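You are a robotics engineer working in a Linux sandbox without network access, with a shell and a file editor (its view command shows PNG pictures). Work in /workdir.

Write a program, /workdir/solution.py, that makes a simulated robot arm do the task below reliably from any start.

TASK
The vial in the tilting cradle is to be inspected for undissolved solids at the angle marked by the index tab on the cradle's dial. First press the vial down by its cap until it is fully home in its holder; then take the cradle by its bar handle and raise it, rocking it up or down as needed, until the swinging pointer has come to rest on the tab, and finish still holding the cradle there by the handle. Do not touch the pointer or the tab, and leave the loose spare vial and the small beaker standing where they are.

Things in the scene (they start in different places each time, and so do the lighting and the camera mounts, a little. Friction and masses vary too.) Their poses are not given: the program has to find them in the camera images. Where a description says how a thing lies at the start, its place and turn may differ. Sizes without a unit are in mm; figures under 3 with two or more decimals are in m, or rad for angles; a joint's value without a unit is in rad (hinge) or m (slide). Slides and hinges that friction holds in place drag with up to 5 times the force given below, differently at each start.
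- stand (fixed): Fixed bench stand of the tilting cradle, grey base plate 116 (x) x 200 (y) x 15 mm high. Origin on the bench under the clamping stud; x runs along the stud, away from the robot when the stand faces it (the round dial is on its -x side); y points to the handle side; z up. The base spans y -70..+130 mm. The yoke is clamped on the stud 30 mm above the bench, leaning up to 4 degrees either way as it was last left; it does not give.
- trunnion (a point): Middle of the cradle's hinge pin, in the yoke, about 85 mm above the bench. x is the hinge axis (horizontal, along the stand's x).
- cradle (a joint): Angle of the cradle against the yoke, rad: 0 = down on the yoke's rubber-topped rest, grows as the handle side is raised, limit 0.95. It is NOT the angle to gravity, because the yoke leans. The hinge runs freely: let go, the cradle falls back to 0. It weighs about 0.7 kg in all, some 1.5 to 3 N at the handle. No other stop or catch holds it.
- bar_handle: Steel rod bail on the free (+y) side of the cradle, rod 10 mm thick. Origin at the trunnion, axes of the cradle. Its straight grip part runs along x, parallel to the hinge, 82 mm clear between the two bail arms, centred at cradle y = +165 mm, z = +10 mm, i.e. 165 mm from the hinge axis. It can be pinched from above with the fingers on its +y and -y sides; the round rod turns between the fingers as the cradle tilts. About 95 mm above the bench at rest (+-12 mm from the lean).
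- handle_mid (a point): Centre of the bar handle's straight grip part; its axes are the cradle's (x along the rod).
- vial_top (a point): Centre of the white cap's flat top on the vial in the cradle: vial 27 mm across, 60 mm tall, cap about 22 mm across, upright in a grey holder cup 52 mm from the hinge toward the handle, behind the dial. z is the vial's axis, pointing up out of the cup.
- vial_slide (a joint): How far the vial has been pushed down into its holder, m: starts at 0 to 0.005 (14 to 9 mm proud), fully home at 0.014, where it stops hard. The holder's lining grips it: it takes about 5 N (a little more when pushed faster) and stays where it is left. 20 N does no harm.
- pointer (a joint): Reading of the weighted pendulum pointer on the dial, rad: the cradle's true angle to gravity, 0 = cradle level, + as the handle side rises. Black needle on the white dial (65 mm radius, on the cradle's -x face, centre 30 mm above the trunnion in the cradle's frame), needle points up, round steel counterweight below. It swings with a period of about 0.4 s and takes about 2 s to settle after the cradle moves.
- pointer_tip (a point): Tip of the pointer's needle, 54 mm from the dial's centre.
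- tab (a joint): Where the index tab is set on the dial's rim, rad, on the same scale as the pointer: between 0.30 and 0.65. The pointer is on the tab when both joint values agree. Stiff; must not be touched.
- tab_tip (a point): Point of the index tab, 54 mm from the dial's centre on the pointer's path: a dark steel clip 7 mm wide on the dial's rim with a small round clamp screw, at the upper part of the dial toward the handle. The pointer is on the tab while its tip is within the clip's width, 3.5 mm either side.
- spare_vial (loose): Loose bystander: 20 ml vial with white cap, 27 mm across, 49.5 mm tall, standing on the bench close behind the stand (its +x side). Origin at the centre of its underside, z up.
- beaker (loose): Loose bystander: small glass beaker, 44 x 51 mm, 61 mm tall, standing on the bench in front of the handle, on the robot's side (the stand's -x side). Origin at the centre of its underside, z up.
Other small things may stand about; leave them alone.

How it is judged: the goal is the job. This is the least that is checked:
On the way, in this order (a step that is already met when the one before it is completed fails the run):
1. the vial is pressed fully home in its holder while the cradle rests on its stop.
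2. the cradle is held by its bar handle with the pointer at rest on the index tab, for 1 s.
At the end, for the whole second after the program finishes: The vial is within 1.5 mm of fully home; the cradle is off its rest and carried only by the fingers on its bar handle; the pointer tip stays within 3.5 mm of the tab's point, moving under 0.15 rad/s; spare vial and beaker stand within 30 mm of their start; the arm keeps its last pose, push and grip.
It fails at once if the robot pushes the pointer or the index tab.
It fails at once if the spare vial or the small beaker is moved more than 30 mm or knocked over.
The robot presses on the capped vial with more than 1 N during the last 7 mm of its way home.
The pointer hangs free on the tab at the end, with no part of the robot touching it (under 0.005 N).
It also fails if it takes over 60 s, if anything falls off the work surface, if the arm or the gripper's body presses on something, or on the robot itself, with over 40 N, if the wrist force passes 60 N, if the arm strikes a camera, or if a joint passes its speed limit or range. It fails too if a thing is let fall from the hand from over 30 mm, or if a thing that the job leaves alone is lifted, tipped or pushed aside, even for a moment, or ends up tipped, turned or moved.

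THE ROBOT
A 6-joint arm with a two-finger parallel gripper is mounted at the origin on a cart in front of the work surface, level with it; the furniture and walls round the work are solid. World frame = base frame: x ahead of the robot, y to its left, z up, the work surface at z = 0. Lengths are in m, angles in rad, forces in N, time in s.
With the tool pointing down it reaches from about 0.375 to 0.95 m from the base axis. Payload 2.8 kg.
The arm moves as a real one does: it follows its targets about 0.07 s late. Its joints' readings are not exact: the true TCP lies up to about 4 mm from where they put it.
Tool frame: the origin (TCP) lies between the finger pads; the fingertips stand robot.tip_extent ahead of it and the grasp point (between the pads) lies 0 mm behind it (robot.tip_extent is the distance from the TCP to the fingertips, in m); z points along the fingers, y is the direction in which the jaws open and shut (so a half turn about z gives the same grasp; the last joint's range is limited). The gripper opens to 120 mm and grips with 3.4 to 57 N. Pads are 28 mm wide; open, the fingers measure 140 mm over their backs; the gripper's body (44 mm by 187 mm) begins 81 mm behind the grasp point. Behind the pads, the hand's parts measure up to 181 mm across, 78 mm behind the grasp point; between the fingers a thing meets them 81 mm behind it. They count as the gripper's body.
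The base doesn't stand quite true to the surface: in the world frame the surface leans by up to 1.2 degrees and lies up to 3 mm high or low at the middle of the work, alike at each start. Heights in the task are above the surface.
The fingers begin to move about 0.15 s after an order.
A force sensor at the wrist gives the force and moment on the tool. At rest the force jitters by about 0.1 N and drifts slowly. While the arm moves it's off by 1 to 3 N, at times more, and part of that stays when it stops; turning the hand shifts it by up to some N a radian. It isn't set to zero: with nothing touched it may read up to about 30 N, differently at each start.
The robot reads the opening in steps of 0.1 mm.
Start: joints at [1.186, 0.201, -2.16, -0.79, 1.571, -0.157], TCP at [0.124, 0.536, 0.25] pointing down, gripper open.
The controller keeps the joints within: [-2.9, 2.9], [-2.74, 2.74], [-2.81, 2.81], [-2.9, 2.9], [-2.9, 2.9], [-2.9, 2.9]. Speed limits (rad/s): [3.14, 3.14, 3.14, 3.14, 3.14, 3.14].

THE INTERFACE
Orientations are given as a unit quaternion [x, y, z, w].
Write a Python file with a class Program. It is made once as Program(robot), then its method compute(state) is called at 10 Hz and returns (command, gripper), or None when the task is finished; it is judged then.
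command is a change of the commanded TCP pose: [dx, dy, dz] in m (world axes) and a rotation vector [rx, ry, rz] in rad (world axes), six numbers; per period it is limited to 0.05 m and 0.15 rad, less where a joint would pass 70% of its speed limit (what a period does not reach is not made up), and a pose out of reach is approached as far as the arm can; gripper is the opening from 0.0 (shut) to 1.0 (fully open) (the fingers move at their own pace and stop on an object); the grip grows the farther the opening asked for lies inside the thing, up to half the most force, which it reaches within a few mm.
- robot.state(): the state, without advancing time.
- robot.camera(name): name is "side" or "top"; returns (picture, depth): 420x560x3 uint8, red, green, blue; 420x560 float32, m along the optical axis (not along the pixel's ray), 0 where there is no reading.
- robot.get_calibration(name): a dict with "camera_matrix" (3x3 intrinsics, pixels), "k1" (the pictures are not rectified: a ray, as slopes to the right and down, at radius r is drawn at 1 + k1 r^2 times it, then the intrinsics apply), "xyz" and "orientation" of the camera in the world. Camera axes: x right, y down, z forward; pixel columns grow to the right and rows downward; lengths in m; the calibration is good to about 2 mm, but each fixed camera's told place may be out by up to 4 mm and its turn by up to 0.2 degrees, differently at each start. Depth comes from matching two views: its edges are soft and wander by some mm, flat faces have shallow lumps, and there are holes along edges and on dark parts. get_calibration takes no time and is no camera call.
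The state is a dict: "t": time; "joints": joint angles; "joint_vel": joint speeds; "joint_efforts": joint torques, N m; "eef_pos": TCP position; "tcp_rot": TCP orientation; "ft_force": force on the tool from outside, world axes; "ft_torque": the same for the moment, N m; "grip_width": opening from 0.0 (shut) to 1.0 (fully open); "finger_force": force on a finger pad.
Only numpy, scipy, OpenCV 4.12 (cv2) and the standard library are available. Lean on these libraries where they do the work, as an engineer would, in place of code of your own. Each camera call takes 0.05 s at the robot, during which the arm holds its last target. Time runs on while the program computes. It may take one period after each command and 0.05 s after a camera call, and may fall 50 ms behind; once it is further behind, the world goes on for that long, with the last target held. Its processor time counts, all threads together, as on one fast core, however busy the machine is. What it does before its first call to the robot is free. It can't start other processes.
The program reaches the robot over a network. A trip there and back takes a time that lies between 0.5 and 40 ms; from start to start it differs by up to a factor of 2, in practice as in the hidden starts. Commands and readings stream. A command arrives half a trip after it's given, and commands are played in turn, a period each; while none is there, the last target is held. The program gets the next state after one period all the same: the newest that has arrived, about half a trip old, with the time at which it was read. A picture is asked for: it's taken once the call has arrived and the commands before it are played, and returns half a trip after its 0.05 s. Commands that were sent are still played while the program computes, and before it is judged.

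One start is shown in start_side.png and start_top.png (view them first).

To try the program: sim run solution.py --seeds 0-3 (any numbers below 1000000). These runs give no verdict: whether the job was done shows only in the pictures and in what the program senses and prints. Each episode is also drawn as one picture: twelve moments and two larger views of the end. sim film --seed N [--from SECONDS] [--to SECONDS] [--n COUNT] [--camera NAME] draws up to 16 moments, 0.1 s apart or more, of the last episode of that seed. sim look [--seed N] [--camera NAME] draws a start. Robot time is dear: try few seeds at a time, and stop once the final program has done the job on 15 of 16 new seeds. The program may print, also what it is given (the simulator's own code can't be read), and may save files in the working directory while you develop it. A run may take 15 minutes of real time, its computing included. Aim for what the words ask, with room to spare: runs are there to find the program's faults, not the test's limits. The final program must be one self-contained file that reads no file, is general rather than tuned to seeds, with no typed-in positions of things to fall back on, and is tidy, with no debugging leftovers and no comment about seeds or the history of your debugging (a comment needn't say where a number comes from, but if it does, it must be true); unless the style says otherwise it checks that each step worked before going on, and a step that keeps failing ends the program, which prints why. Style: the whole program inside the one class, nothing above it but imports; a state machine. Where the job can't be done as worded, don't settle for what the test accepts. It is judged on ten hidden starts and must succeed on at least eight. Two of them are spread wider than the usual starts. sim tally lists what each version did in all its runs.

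View /workdir/start_side.png

View /workdir/start_top.png

```bash
cd /workdir; ls -la; sim --help; sim run --help; sim look --help; sim film --help; nproc; python3 -c "import matplotlib; print(matplotlib.__version__)"
```

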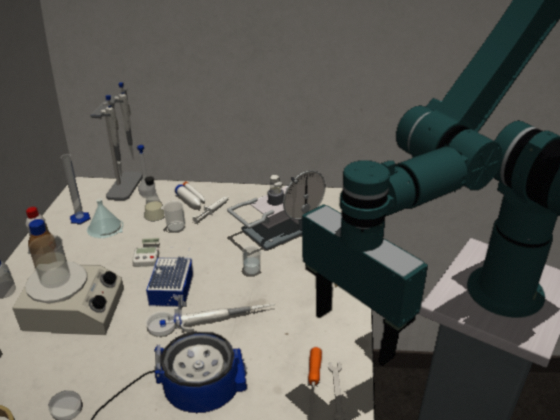

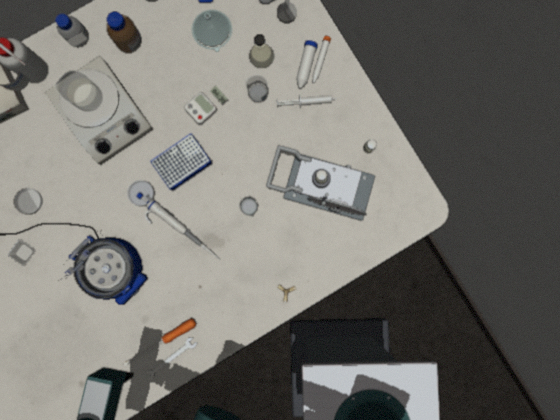

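```text
total 680
drwxr-xr-x  3 agent agent   4096 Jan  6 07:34 .
drwxr-xr-x 23 root  root    4096 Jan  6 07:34 ..
drwxr-xr-x  2 agent agent   4096 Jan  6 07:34 pics
-rw-r--r--  1 agent agent 290144 Jan  1  1970 start_side.png
-rw-r--r--  1 agent agent 389508 Jan  1  1970 start_top.png
usage: sim [-h] {run,look,film,tally} ...

positional arguments:
  {run,look,film,tally}

options:
  -h, --help            show this help message and exit
usage: sim run [-h] [--seeds SEEDS] [--film] program

positional arguments:
  program

options:
  -h, --help     show this help message and exit
  --seeds SEEDS
  --film
usage: sim look [-h] [--seed SEED] [--camera CAMERA]

options:
  -h, --help       show this help message and exit
  --seed SEED
  --camera CAMERA
usage: sim film [-h] [--seed SEED] [--from START] [--to STOP] [--n N]
                [--camera CAMERA]

options:
  -h, --help       show this help message and exit
  --seed SEED
  --from START
  --to STOP
  --n N
  --camera CAMERA
4
Traceback (most recent call last):
  File "<string>", line 1, in <module>
    import matplotlib; print(matplotlib.__version__)
    ^^^^^^^^^^^^^^^^^
ModuleNotFoundError: No module named 'matplotlib'
```

```bash
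cd /workdir; mkdir -p data; cat > cap.py <<'E'
import numpy as np, pickle, time
class Program:
    def __init__(s, robot):
        s.r=robot
    def compute(s, st):
        d={'st':st,'tip':s.r.tip_extent}
        for n in ('side','top'):
            d[n]=[s.r.camera(n) for _ in range(4)]
            d[n+'_cal']=s.r.get_calibration(n)
        print(st, s.r.tip_extent, d['side_cal'], d['top_cal'], [a for a in dir(s.r) if a[0]!='_'])
        import glob
        pickle.dump(d,open('/workdir/data/c_%d.pkl'%time.time_ns(),'wb'))
        return None
E
time sim run cap.py --seeds 0-5; ls data pics
```

```text
seed 0: ran (1.99 s)
  peaks (forces smoothed over 0.04 s; joint_speed as a share of its limit): {'wrist_N': 0.04, 'joint_speed': 0.0}
  printed:
    {'t': 0.0, 'joints': array([ 1.18553668,  0.20076171, -2.16063034, -0.78568023,  1.57075295,
           -0.1574223 ]), 'joint_vel': array([-3.15734102e-04, -5.92308455e-04,  6.44641009e-04,  5.14231657e-05,
           -1.57330412e-03, -1.16073207e-04]), 'joint_efforts': array([ 2.30182727e-01, -4.07268651e+01,  2.36387522e+01, -3.85217600e+00,
            1.99383048e-02,  1.87253069e-03]), 'eef_pos': array([0.12379133, 0.53469325, 0.24844821]), 'tcp_rot': array([ 0.78289967,  0.62214313, -0.00212943,  0.00122739]), 'ft_force': array([ 2.97489538,  5.60776542, -9.38599084]), 'ft_torque': array([ 0.14998282, -0.18326337, -0.06046498]), 'finger_force': 0.0, 'grip_width': 1.0001665556295802} 0.011 {'camera_matrix': array([[562.11442506,   0.        , 288.3197158 ],
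           [  0.        , 562.11442506, 216.50647048],
           [  0.        ,   0.        ,   1.        ]]), 'k1': -0.18802526143347403, 'xyz': array([-0.17262942,  1.09123773,  0.82490139]), 'orientation': array([-0.26264044,  0.83267948, -0.46169243,  0.15654068])} {'camera_matrix': array([[599.23104693,   0.        , 287.32517227],
           [  0.        , 599.23104693, 207.14018785],
           [  0.        ,   0.        ,   1.        ]]), 'k1': 0.04499099342866158, 'xyz': array([0.41803681, 0.21531367, 1.4360705 ]), 'orientation': array([ 0.70813826, -0.7050718 ,  0.02898324, -0.02395687])} ['MotionError', 'camera', 'get_calibration', 'state', 'tip_extent']
seed 1: ran (1.89 s)
  peaks (forces smoothed over 0.04 s; joint_speed as a share of its limit): {'wrist_N': 0.04, 'joint_speed': 0.0}
  printed:
    {'t': 0.0, 'joints': array([ 1.18554697,  0.20077114, -2.1606447 , -0.78569048,  1.57075586,
           -0.15739507]), 'joint_vel': array([-8.69561235e-04, -2.01898951e-04,  7.62762789e-04,  3.51410194e-04,
           -3.21760868e-05,  5.82729450e-04]), 'joint_efforts': array([ 2.31206585e-01, -4.07330563e+01,  2.36410890e+01, -3.85147483e+00,
            2.51556555e-02,  4.38070195e-03]), 'eef_pos': array([0.12378315, 0.53468969, 0.24843856]), 'tcp_rot': array([ 0.78290493,  0.62213648, -0.00213602,  0.0012295 ]), 'ft_force': array([ 0.80470344, -5.42446315, -2.42242043]), 'ft_torque': array([-0.04951293,  0.02543189, -0.05171178]), 'finger_force': 0.0, 'grip_width': 1.0001665556295802} 0.011 {'camera_matrix': array([[562.11442506,   0.        , 288.3197158 ],
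           [  0.        , 562.11442506, 216.50647048],
           [  0.        ,   0.        ,   1.        ]]), 'k1': -0.18802526143347403, 'xyz': array([-0.15530693,  1.0965645 ,  0.84798891]), 'orientation': array([-0.25886417,  0.83936351, -0.45481205,  0.14698379])} {'camera_matrix': array([[599.23104693,   0.        , 287.32517227],
           [  0.        , 599.23104693, 207.14018785],
           [  0.        ,   0.        ,   1.        ]]), 'k1': 0.04499099342866158, 'xyz': array([0.42031189, 0.20385233, 1.43325809]), 'orientation': array([-0.7000663 ,  0.71360686, -0.0223194 ,  0.01320147])} ['MotionError', 'camera', 'get_calibration', 'state', 'tip_extent']
seed 2: ran (1.93 s)
  peaks (forces smoothed over 0.04 s; joint_speed as a share of its limit): {'wrist_N': 0.04, 'joint_speed': 0.0}
  printed:
    {'t': 0.0, 'joints': array([ 1.18556083,  0.2007715 , -2.16063808, -0.78568119,  1.57074466,
           -0.15738681]), 'joint_vel': array([-0.00096943, -0.00070193,  0.00195595,  0.0006737 , -0.00042024,
           -0.00070496]), 'joint_efforts': array([ 2.30199689e-01, -4.07372182e+01,  2.36385677e+01, -3.85227012e+00,
            2.03667192e-02, -3.41704297e-03]), 'eef_pos': array([0.12377852, 0.53469146, 0.24843955]), 'tcp_rot': array([ 0.78290317,  0.62213868, -0.00213457,  0.00123514]), 'ft_force': array([-0.22340853, -2.00258558, -8.07567245]), 'ft_torque': array([ 0.05623369,  0.11732484, -0.02860219]), 'finger_force': 0.0, 'grip_width': 1.0001665556295802} 0.011 {'camera_matrix': array([[562.11442506,   0.        , 288.3197158 ],
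           [  0.        , 562.11442506, 216.50647048],
           [  0.        ,   0.        ,   1.        ]]), 'k1': -0.18802526143347403, 'xyz': array([-0.15073483,  1.09025085,  0.84279737]), 'orientation': array([-0.26623784,  0.83509246, -0.45403092,  0.15998097])} {'camera_matrix': array([[599.23104693,   0.        , 287.32517227],
           [  0.        , 599.23104693, 207.14018785],
           [  0.        ,   0.        ,   1.        ]]), 'k1': 0.04499099342866158, 'xyz': array([0.40459497, 0.19743117, 1.45979024]), 'orientation': array([-0.69631642,  0.71684559, -0.02598609,  0.02450663])} ['MotionError', 'camera', 'get_calibration', 'state', 'tip_extent']
seed 3: ran (1.89 s)
  peaks (forces smoothed over 0.04 s; joint_speed as a share of its limit): {'wrist_N': 0.04, 'joint_speed': 0.0}
  printed:
    {'t': 0.0, 'joints': array([ 1.18555085,  0.20076964, -2.16064836, -0.78568236,  1.57076972,
           -0.15740049]), 'joint_vel': array([-1.10132643e-03,  5.70740891e-05,  1.53430876e-03,  8.33124597e-04,
           -1.06373032e-03, -5.16889403e-04]), 'joint_efforts': array([ 2.26248015e-01, -4.07442105e+01,  2.36375041e+01, -3.84697315e+00,
            2.25947082e-02, -6.93121044e-04]), 'eef_pos': array([0.1237768 , 0.53468808, 0.24843608]), 'tcp_rot': array([ 0.78290203,  0.6221401 , -0.00214391,  0.00122599]), 'ft_force': array([2.6707374 , 0.04638837, 0.36099509]), 'ft_torque': array([-0.00787134, -0.0339328 , -0.01086813]), 'finger_force': 0.0, 'grip_width': 1.0001665556295802} 0.011 {'camera_matrix': array([[562.11442506,   0.        , 288.3197158 ],
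           [  0.        , 562.11442506, 216.50647048],
           [  0.        ,   0.        ,   1.        ]]), 'k1': -0.18802526143347403, 'xyz': array([-0.1730953 ,  1.08688039,  0.83896489]), 'orientation': array([-0.29308719,  0.82730851, -0.45564012,  0.14850121])} {'camera_matrix': array([[599.23104693,   0.        , 287.32517227],
           [  0.        , 599.23104693, 207.14018785],
           [  0.        ,   0.        ,   1.        ]]), 'k1': 0.04499099342866158, 'xyz': array([0.42011868, 0.19685516, 1.45526955]), 'orientation': array([-0.70236174,  0.71122851, -0.02104879,  0.01997372])} ['MotionError', 'camera', 'get_calibration', 'state', 'tip_extent']
seed 4: ran (2.02 s)
  peaks (forces smoothed over 0.04 s; joint_speed as a share of its limit): {'wrist_N': 0.04, 'joint_speed': 0.0}
  printed:
    {'t': 0.0, 'joints': array([ 1.1855494 ,  0.20077158, -2.16064099, -0.78567411,  1.57075801,
           -0.15740119]), 'joint_vel': array([-8.03751077e-04, -1.53430270e-04,  1.21886333e-03,  2.72548492e-05,
           -1.27516194e-03,  7.44340586e-05]), 'joint_efforts': array([ 2.29376290e-01, -4.07408815e+01,  2.36374829e+01, -3.85039778e+00,
            1.61442913e-02, -2.59971073e-03]), 'eef_pos': array([0.12378065, 0.53468835, 0.24843677]), 'tcp_rot': array([ 0.78290225,  0.62213982, -0.00214225,  0.00123178]), 'ft_force': array([-6.71165037, -0.61331649, -2.00030214]), 'ft_torque': array([ 0.00542598,  0.20825558, -0.05933984]), 'finger_force': 0.0, 'grip_width': 1.0001665556295802} 0.011 {'camera_matrix': array([[562.11442506,   0.        , 288.3197158 ],
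           [  0.        , 562.11442506, 216.50647048],
           [  0.        ,   0.        ,   1.        ]]), 'k1': -0.18802526143347403, 'xyz': array([-0.1662014 ,  1.09852601,  0.84838783]), 'orientation': array([-0.28179867,  0.82692818, -0.46373506,  0.14740791])} {'camera_matrix': array([[599.23104693,   0.        , 287.32517227],
           [  0.        , 599.23104693, 207.14018785],
           [  0.        ,   0.        ,   1.        ]]), 'k1': 0.04499099342866158, 'xyz': array([0.42211411, 0.20233553, 1.43075417]), 'orientation': array([-0.69544147,  0.71751643, -0.03190401,  0.02265988])} ['MotionError', 'camera', 'get_calibration', 'state', 'tip_extent']
seed 5: ran (1.97 s)
  peaks (forces smoothed over 0.04 s; joint_speed as a share of its limit): {'wrist_N': 0.04, 'joint_speed': 0.0}
  printed:
    {'t': 0.0, 'joints': array([ 1.18555162,  0.20076066, -2.16064366, -0.78569806,  1.57075996,
           -0.15741413]), 'joint_vel': array([-0.0004986 ,  0.00050215,  0.00105621, -0.00033007, -0.00065868,
           -0.00012867]), 'joint_efforts': array([ 2.29843306e-01, -4.07495349e+01,  2.36327539e+01, -3.84822164e+00,
            1.48770856e-02,  2.18207490e-03]), 'eef_pos': array([0.12378096, 0.5346935 , 0.24844622]), 'tcp_rot': array([ 0.78289757,  0.62214577, -0.00212872,  0.001223  ]), 'ft_force': array([ 1.2374876 , -6.57920639, -1.30297941]), 'ft_torque': array([-0.39797681, -0.13114042,  0.26907822]), 'finger_force': 0.0, 'grip_width': 1.0001665556295802} 0.011 {'camera_matrix': array([[562.11442506,   0.        , 288.3197158 ],
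           [  0.        , 562.11442506, 216.50647048],
           [  0.        ,   0.        ,   1.        ]]), 'k1': -0.18802526143347403, 'xyz': array([-0.14311656,  1.08648283,  0.83292229]), 'orientation': array([-0.26156929,  0.83953647, -0.45061438,  0.15396979])} {'camera_matrix': array([[599.23104693,   0.        , 287.32517227],
           [  0.        , 599.23104693, 207.14018785],
           [  0.        ,   0.        ,   1.        ]]), 'k1': 0.04499099342866158, 'xyz': array([0.39564526, 0.20304439, 1.45993789]), 'orientation': array([-0.7000209 ,  0.71291173, -0.03225132,  0.02621959])} ['MotionError', 'camera', 'get_calibration', 'state', 'tip_extent']
6 run
data:
c_1799220878981242670.pkl
c_1799220879053069356.pkl
c_1799220879130753241.pkl
c_1799220882836821530.pkl
c_1799220887986216724.pkl
c_1799220887995343823.pkl

pics:

real	0m20.249s
user	0m0.032s
sys	0m0.003s
```

```bash
cd /workdir; cat > lib.py <<'E'
import numpy as np, pickle, glob, cv2
from scipy.spatial.transform import Rotation as R
def load(pat='data/c_*.pkl'): return [pickle.load(open(f,'rb')) for f in sorted(glob.glob(pat))]
def proj(c,P):
    q=(np.asarray(P)-c['xyz'])@R.from_quat(c['orientation']).as_matrix()
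    s=q[...,:2]/q[...,2:]; s=s*(1+c['k1']*(s**2).sum(-1,keepdims=True))
    K=c['camera_matrix']; return s*K[0,0]+K[:2,2]
def cloud(c,D):
    K=c['camera_matrix']; v,u=np.mgrid[:420,:560]
    d=np.stack([(u-K[0,2])/K[0,0],(v-K[1,2])/K[1,1]],-1); s=d.copy()
    for _ in range(10): s=d/(1+c['k1']*(s**2).sum(-1,keepdims=True))
    return np.dstack([s*D[...,None],D])@R.from_quat(c['orientation']).as_matrix().T+c['xyz']
E
cat > v1.py <<'E'
from lib import *
L=load()
rows=[]
for d in L:
    im=np.mean([x[0] for x in d['top']],0).astype(np.uint8)
    P=cloud(d['top_cal'],d['top'][0][1]); h=cv2.applyColorMap(np.clip((P[...,2]+.02)/.22*255,0,255).astype(np.uint8),cv2.COLORMAP_TURBO); h[d['top'][0][1]==0]=0
    rows.append(np.hstack([im[...,::-1],h,d['side'][0][0][...,::-1]]))
cv2.imwrite('pics/a.png',np.vstack(rows[:3]));cv2.imwrite('pics/b.png',np.vstack(rows[3:]))
E
python3 v1.py
```

View /workdir/pics/a.png

View /workdir/pics/b.png

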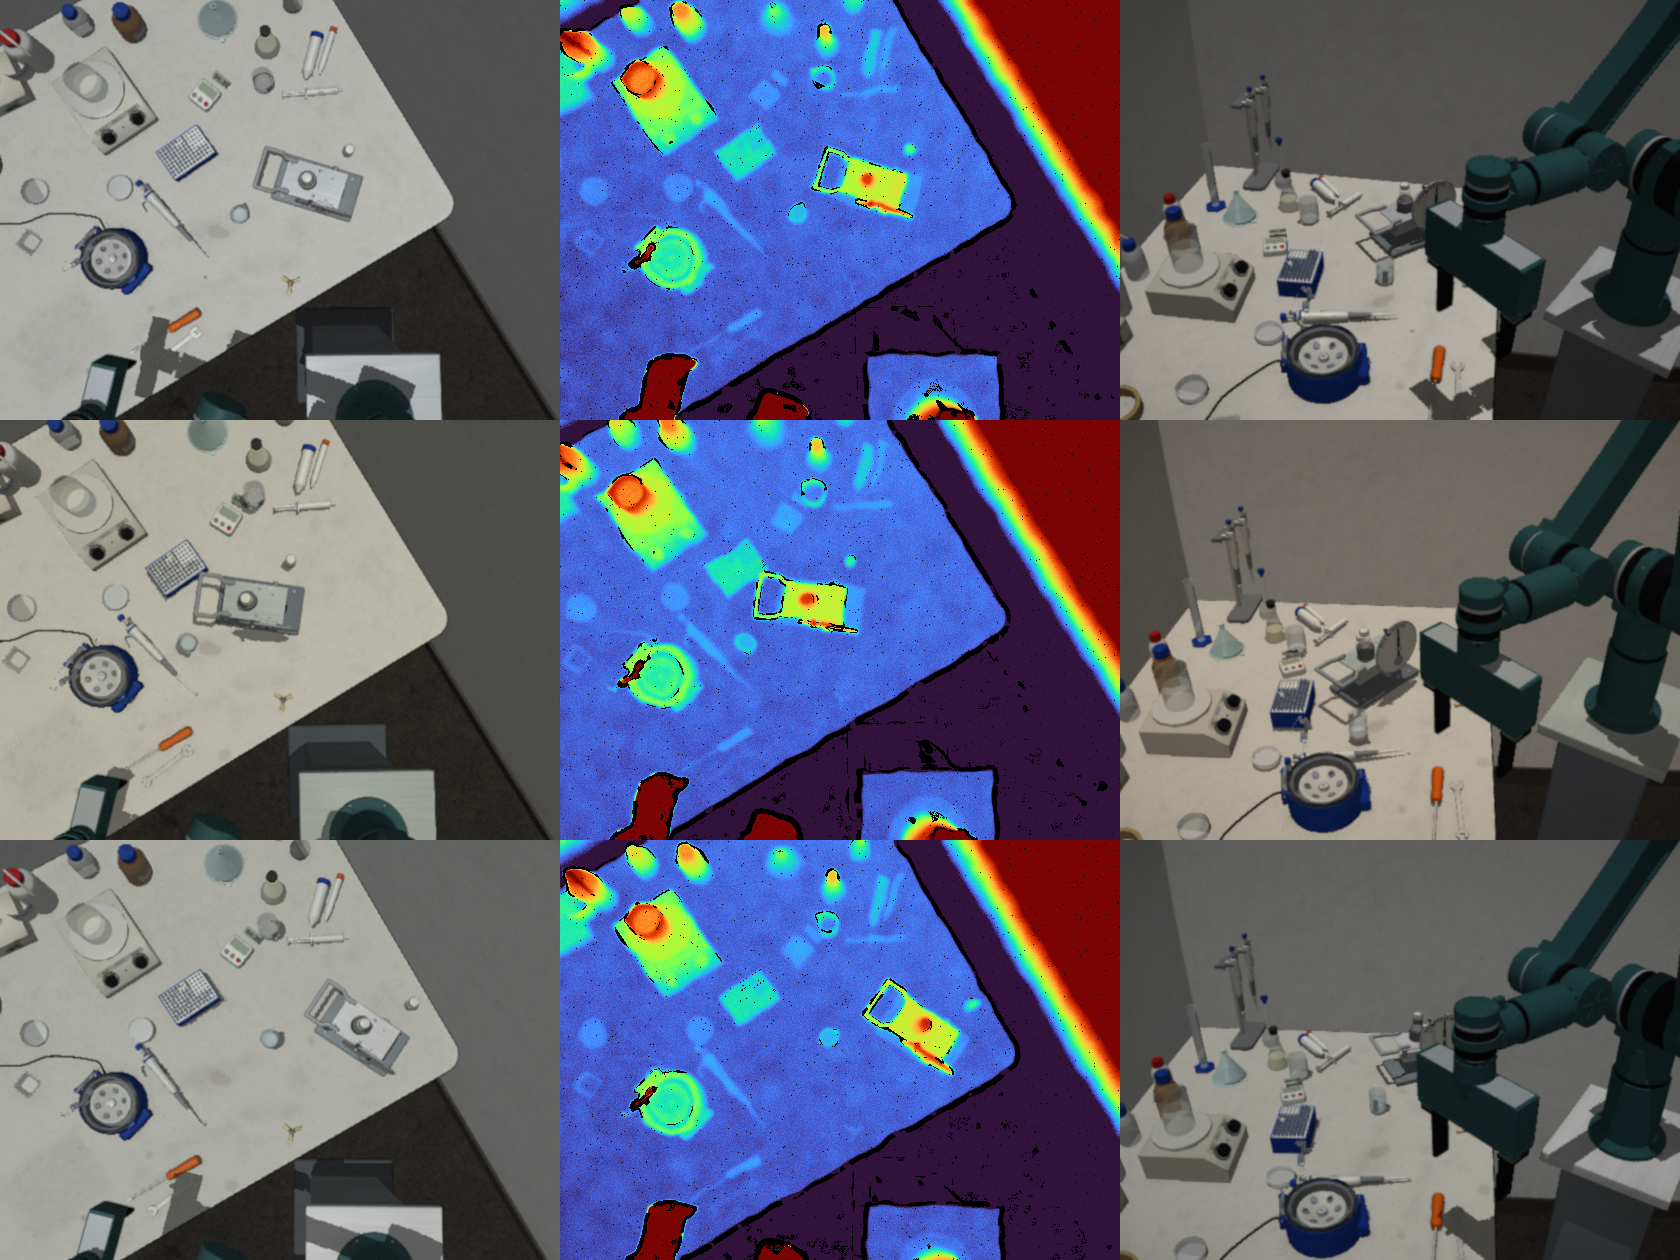

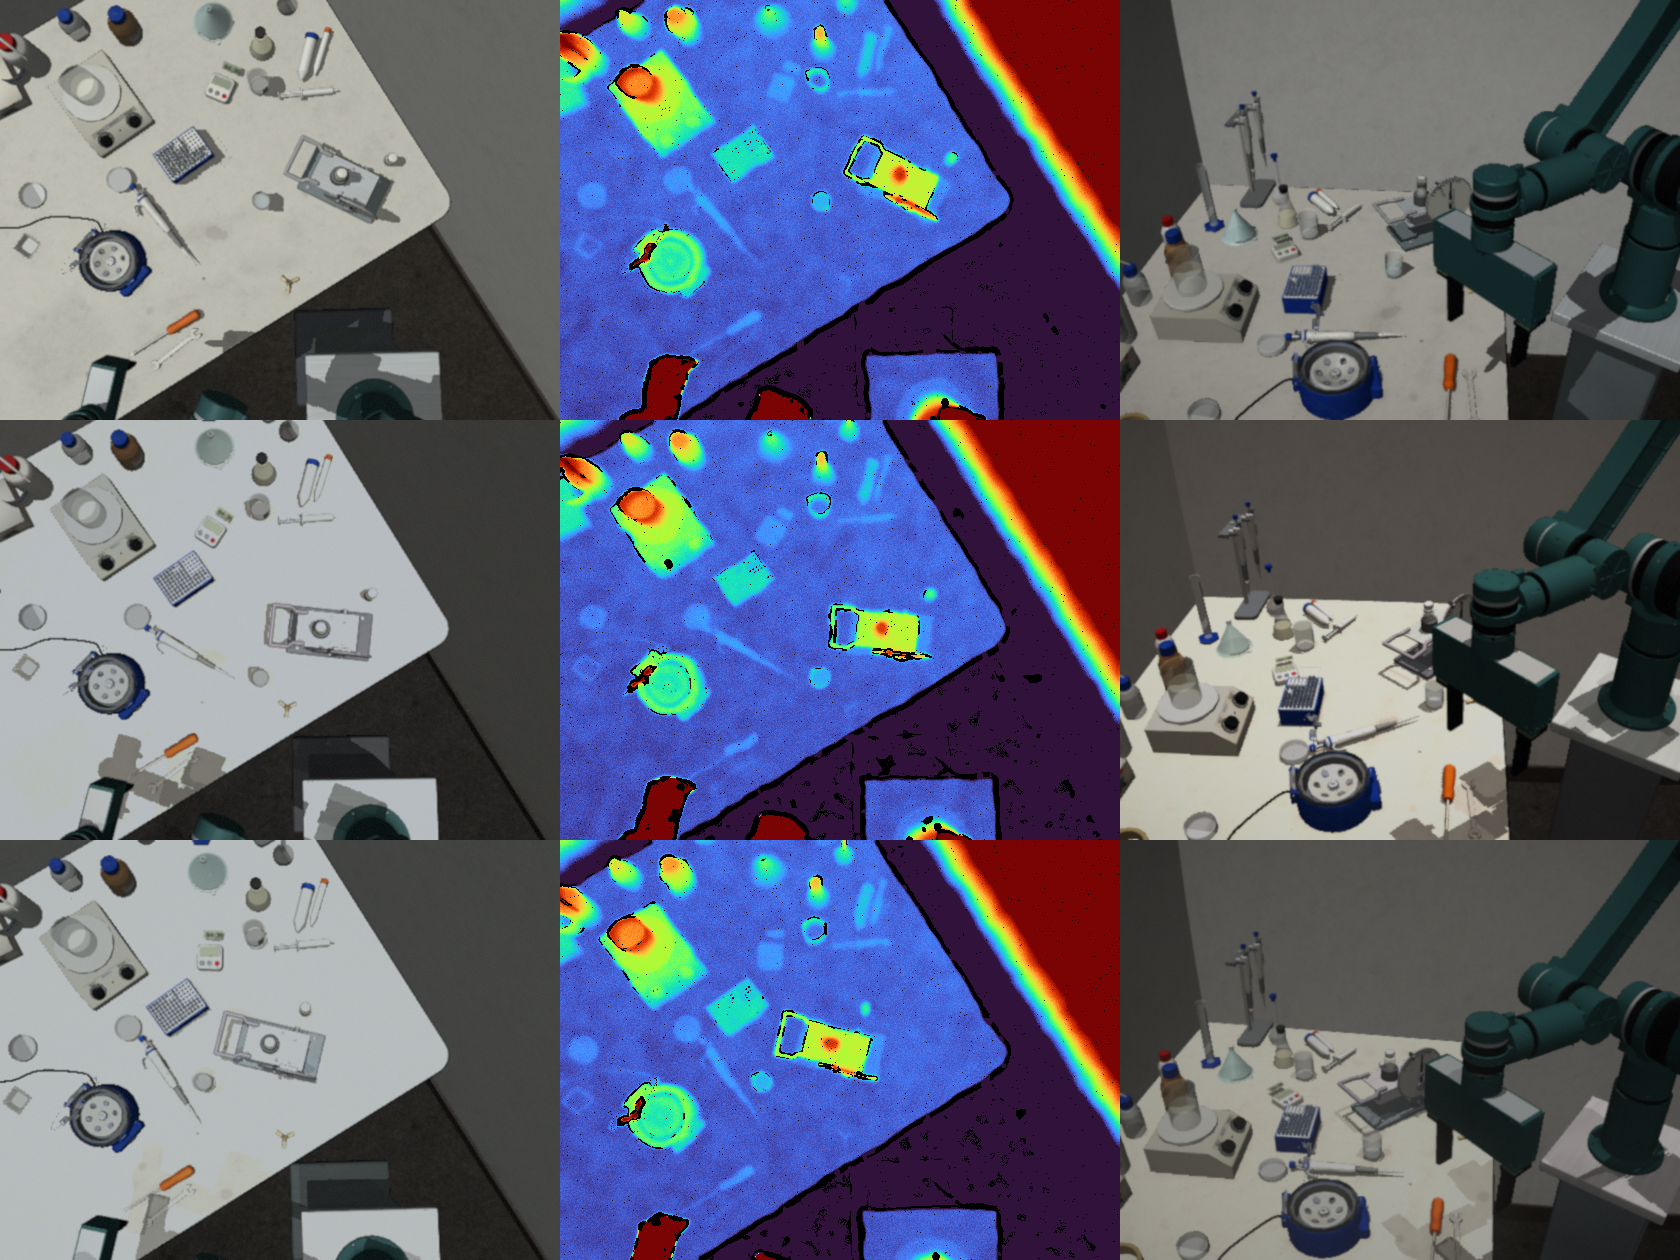

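```bash
cd /workdir; cat > v2.py <<'E'
from lib import *
L=load()
rows=[]
cs=[(310,182),(250,185),(355,188),(340,178),(320,210),(272,207)]
for d,(u,v) in zip(L,cs):
    im=np.mean([x[0] for x in d['top']],0).astype(np.uint8)
    P=cloud(d['top_cal'],d['top'][0][1]); h=cv2.applyColorMap(np.clip((P[...,2]+.02)/.22*255,0,255).astype(np.uint8),cv2.COLORMAP_TURBO); h[d['top'][0][1]==0]=0
    f=lambda a,i:cv2.resize(a[v-50:v+50,u-70:u+70],None,fx=6,fy=6,interpolation=i)
    rows.append(np.hstack([f(im[...,::-1],cv2.INTER_CUBIC),f(h,0)]))
    a=np.array([x[0] for x in d['side']],float); print(a.std(0).mean(), np.array([x[1] for x in d['top']])[:,100:120,300:330].std(0).mean())
cv2.imwrite('pics/a.png',np.vstack(rows[:3]))
d=L[1]
im=np.mean([x[0] for x in d['side']],0).astype(np.uint8)[...,::-1]
f=lambda a:cv2.resize(a[185:295,185:315],None,fx=7,fy=7,interpolation=cv2.INTER_CUBIC)
D=d['side'][0][1]
cv2.imwrite('pics/b.png',np.hstack([f(im),f(cv2.applyColorMap(np.clip((D-1.15)/.45*255,0,255).astype(np.uint8),cv2.COLORMAP_TURBO))]))
E
python3 v2.py
```

View /workdir/pics/a.png

View /workdir/pics/b.png

```text
0.6525604492480493 0.01001454
0.6336899037288064 0.015095396
0.6449967590361952 0.011096986
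0.6368648701525566 0.013307965
0.6404259901147414 0.009032578
0.6441193879504978 0.0102388235
```

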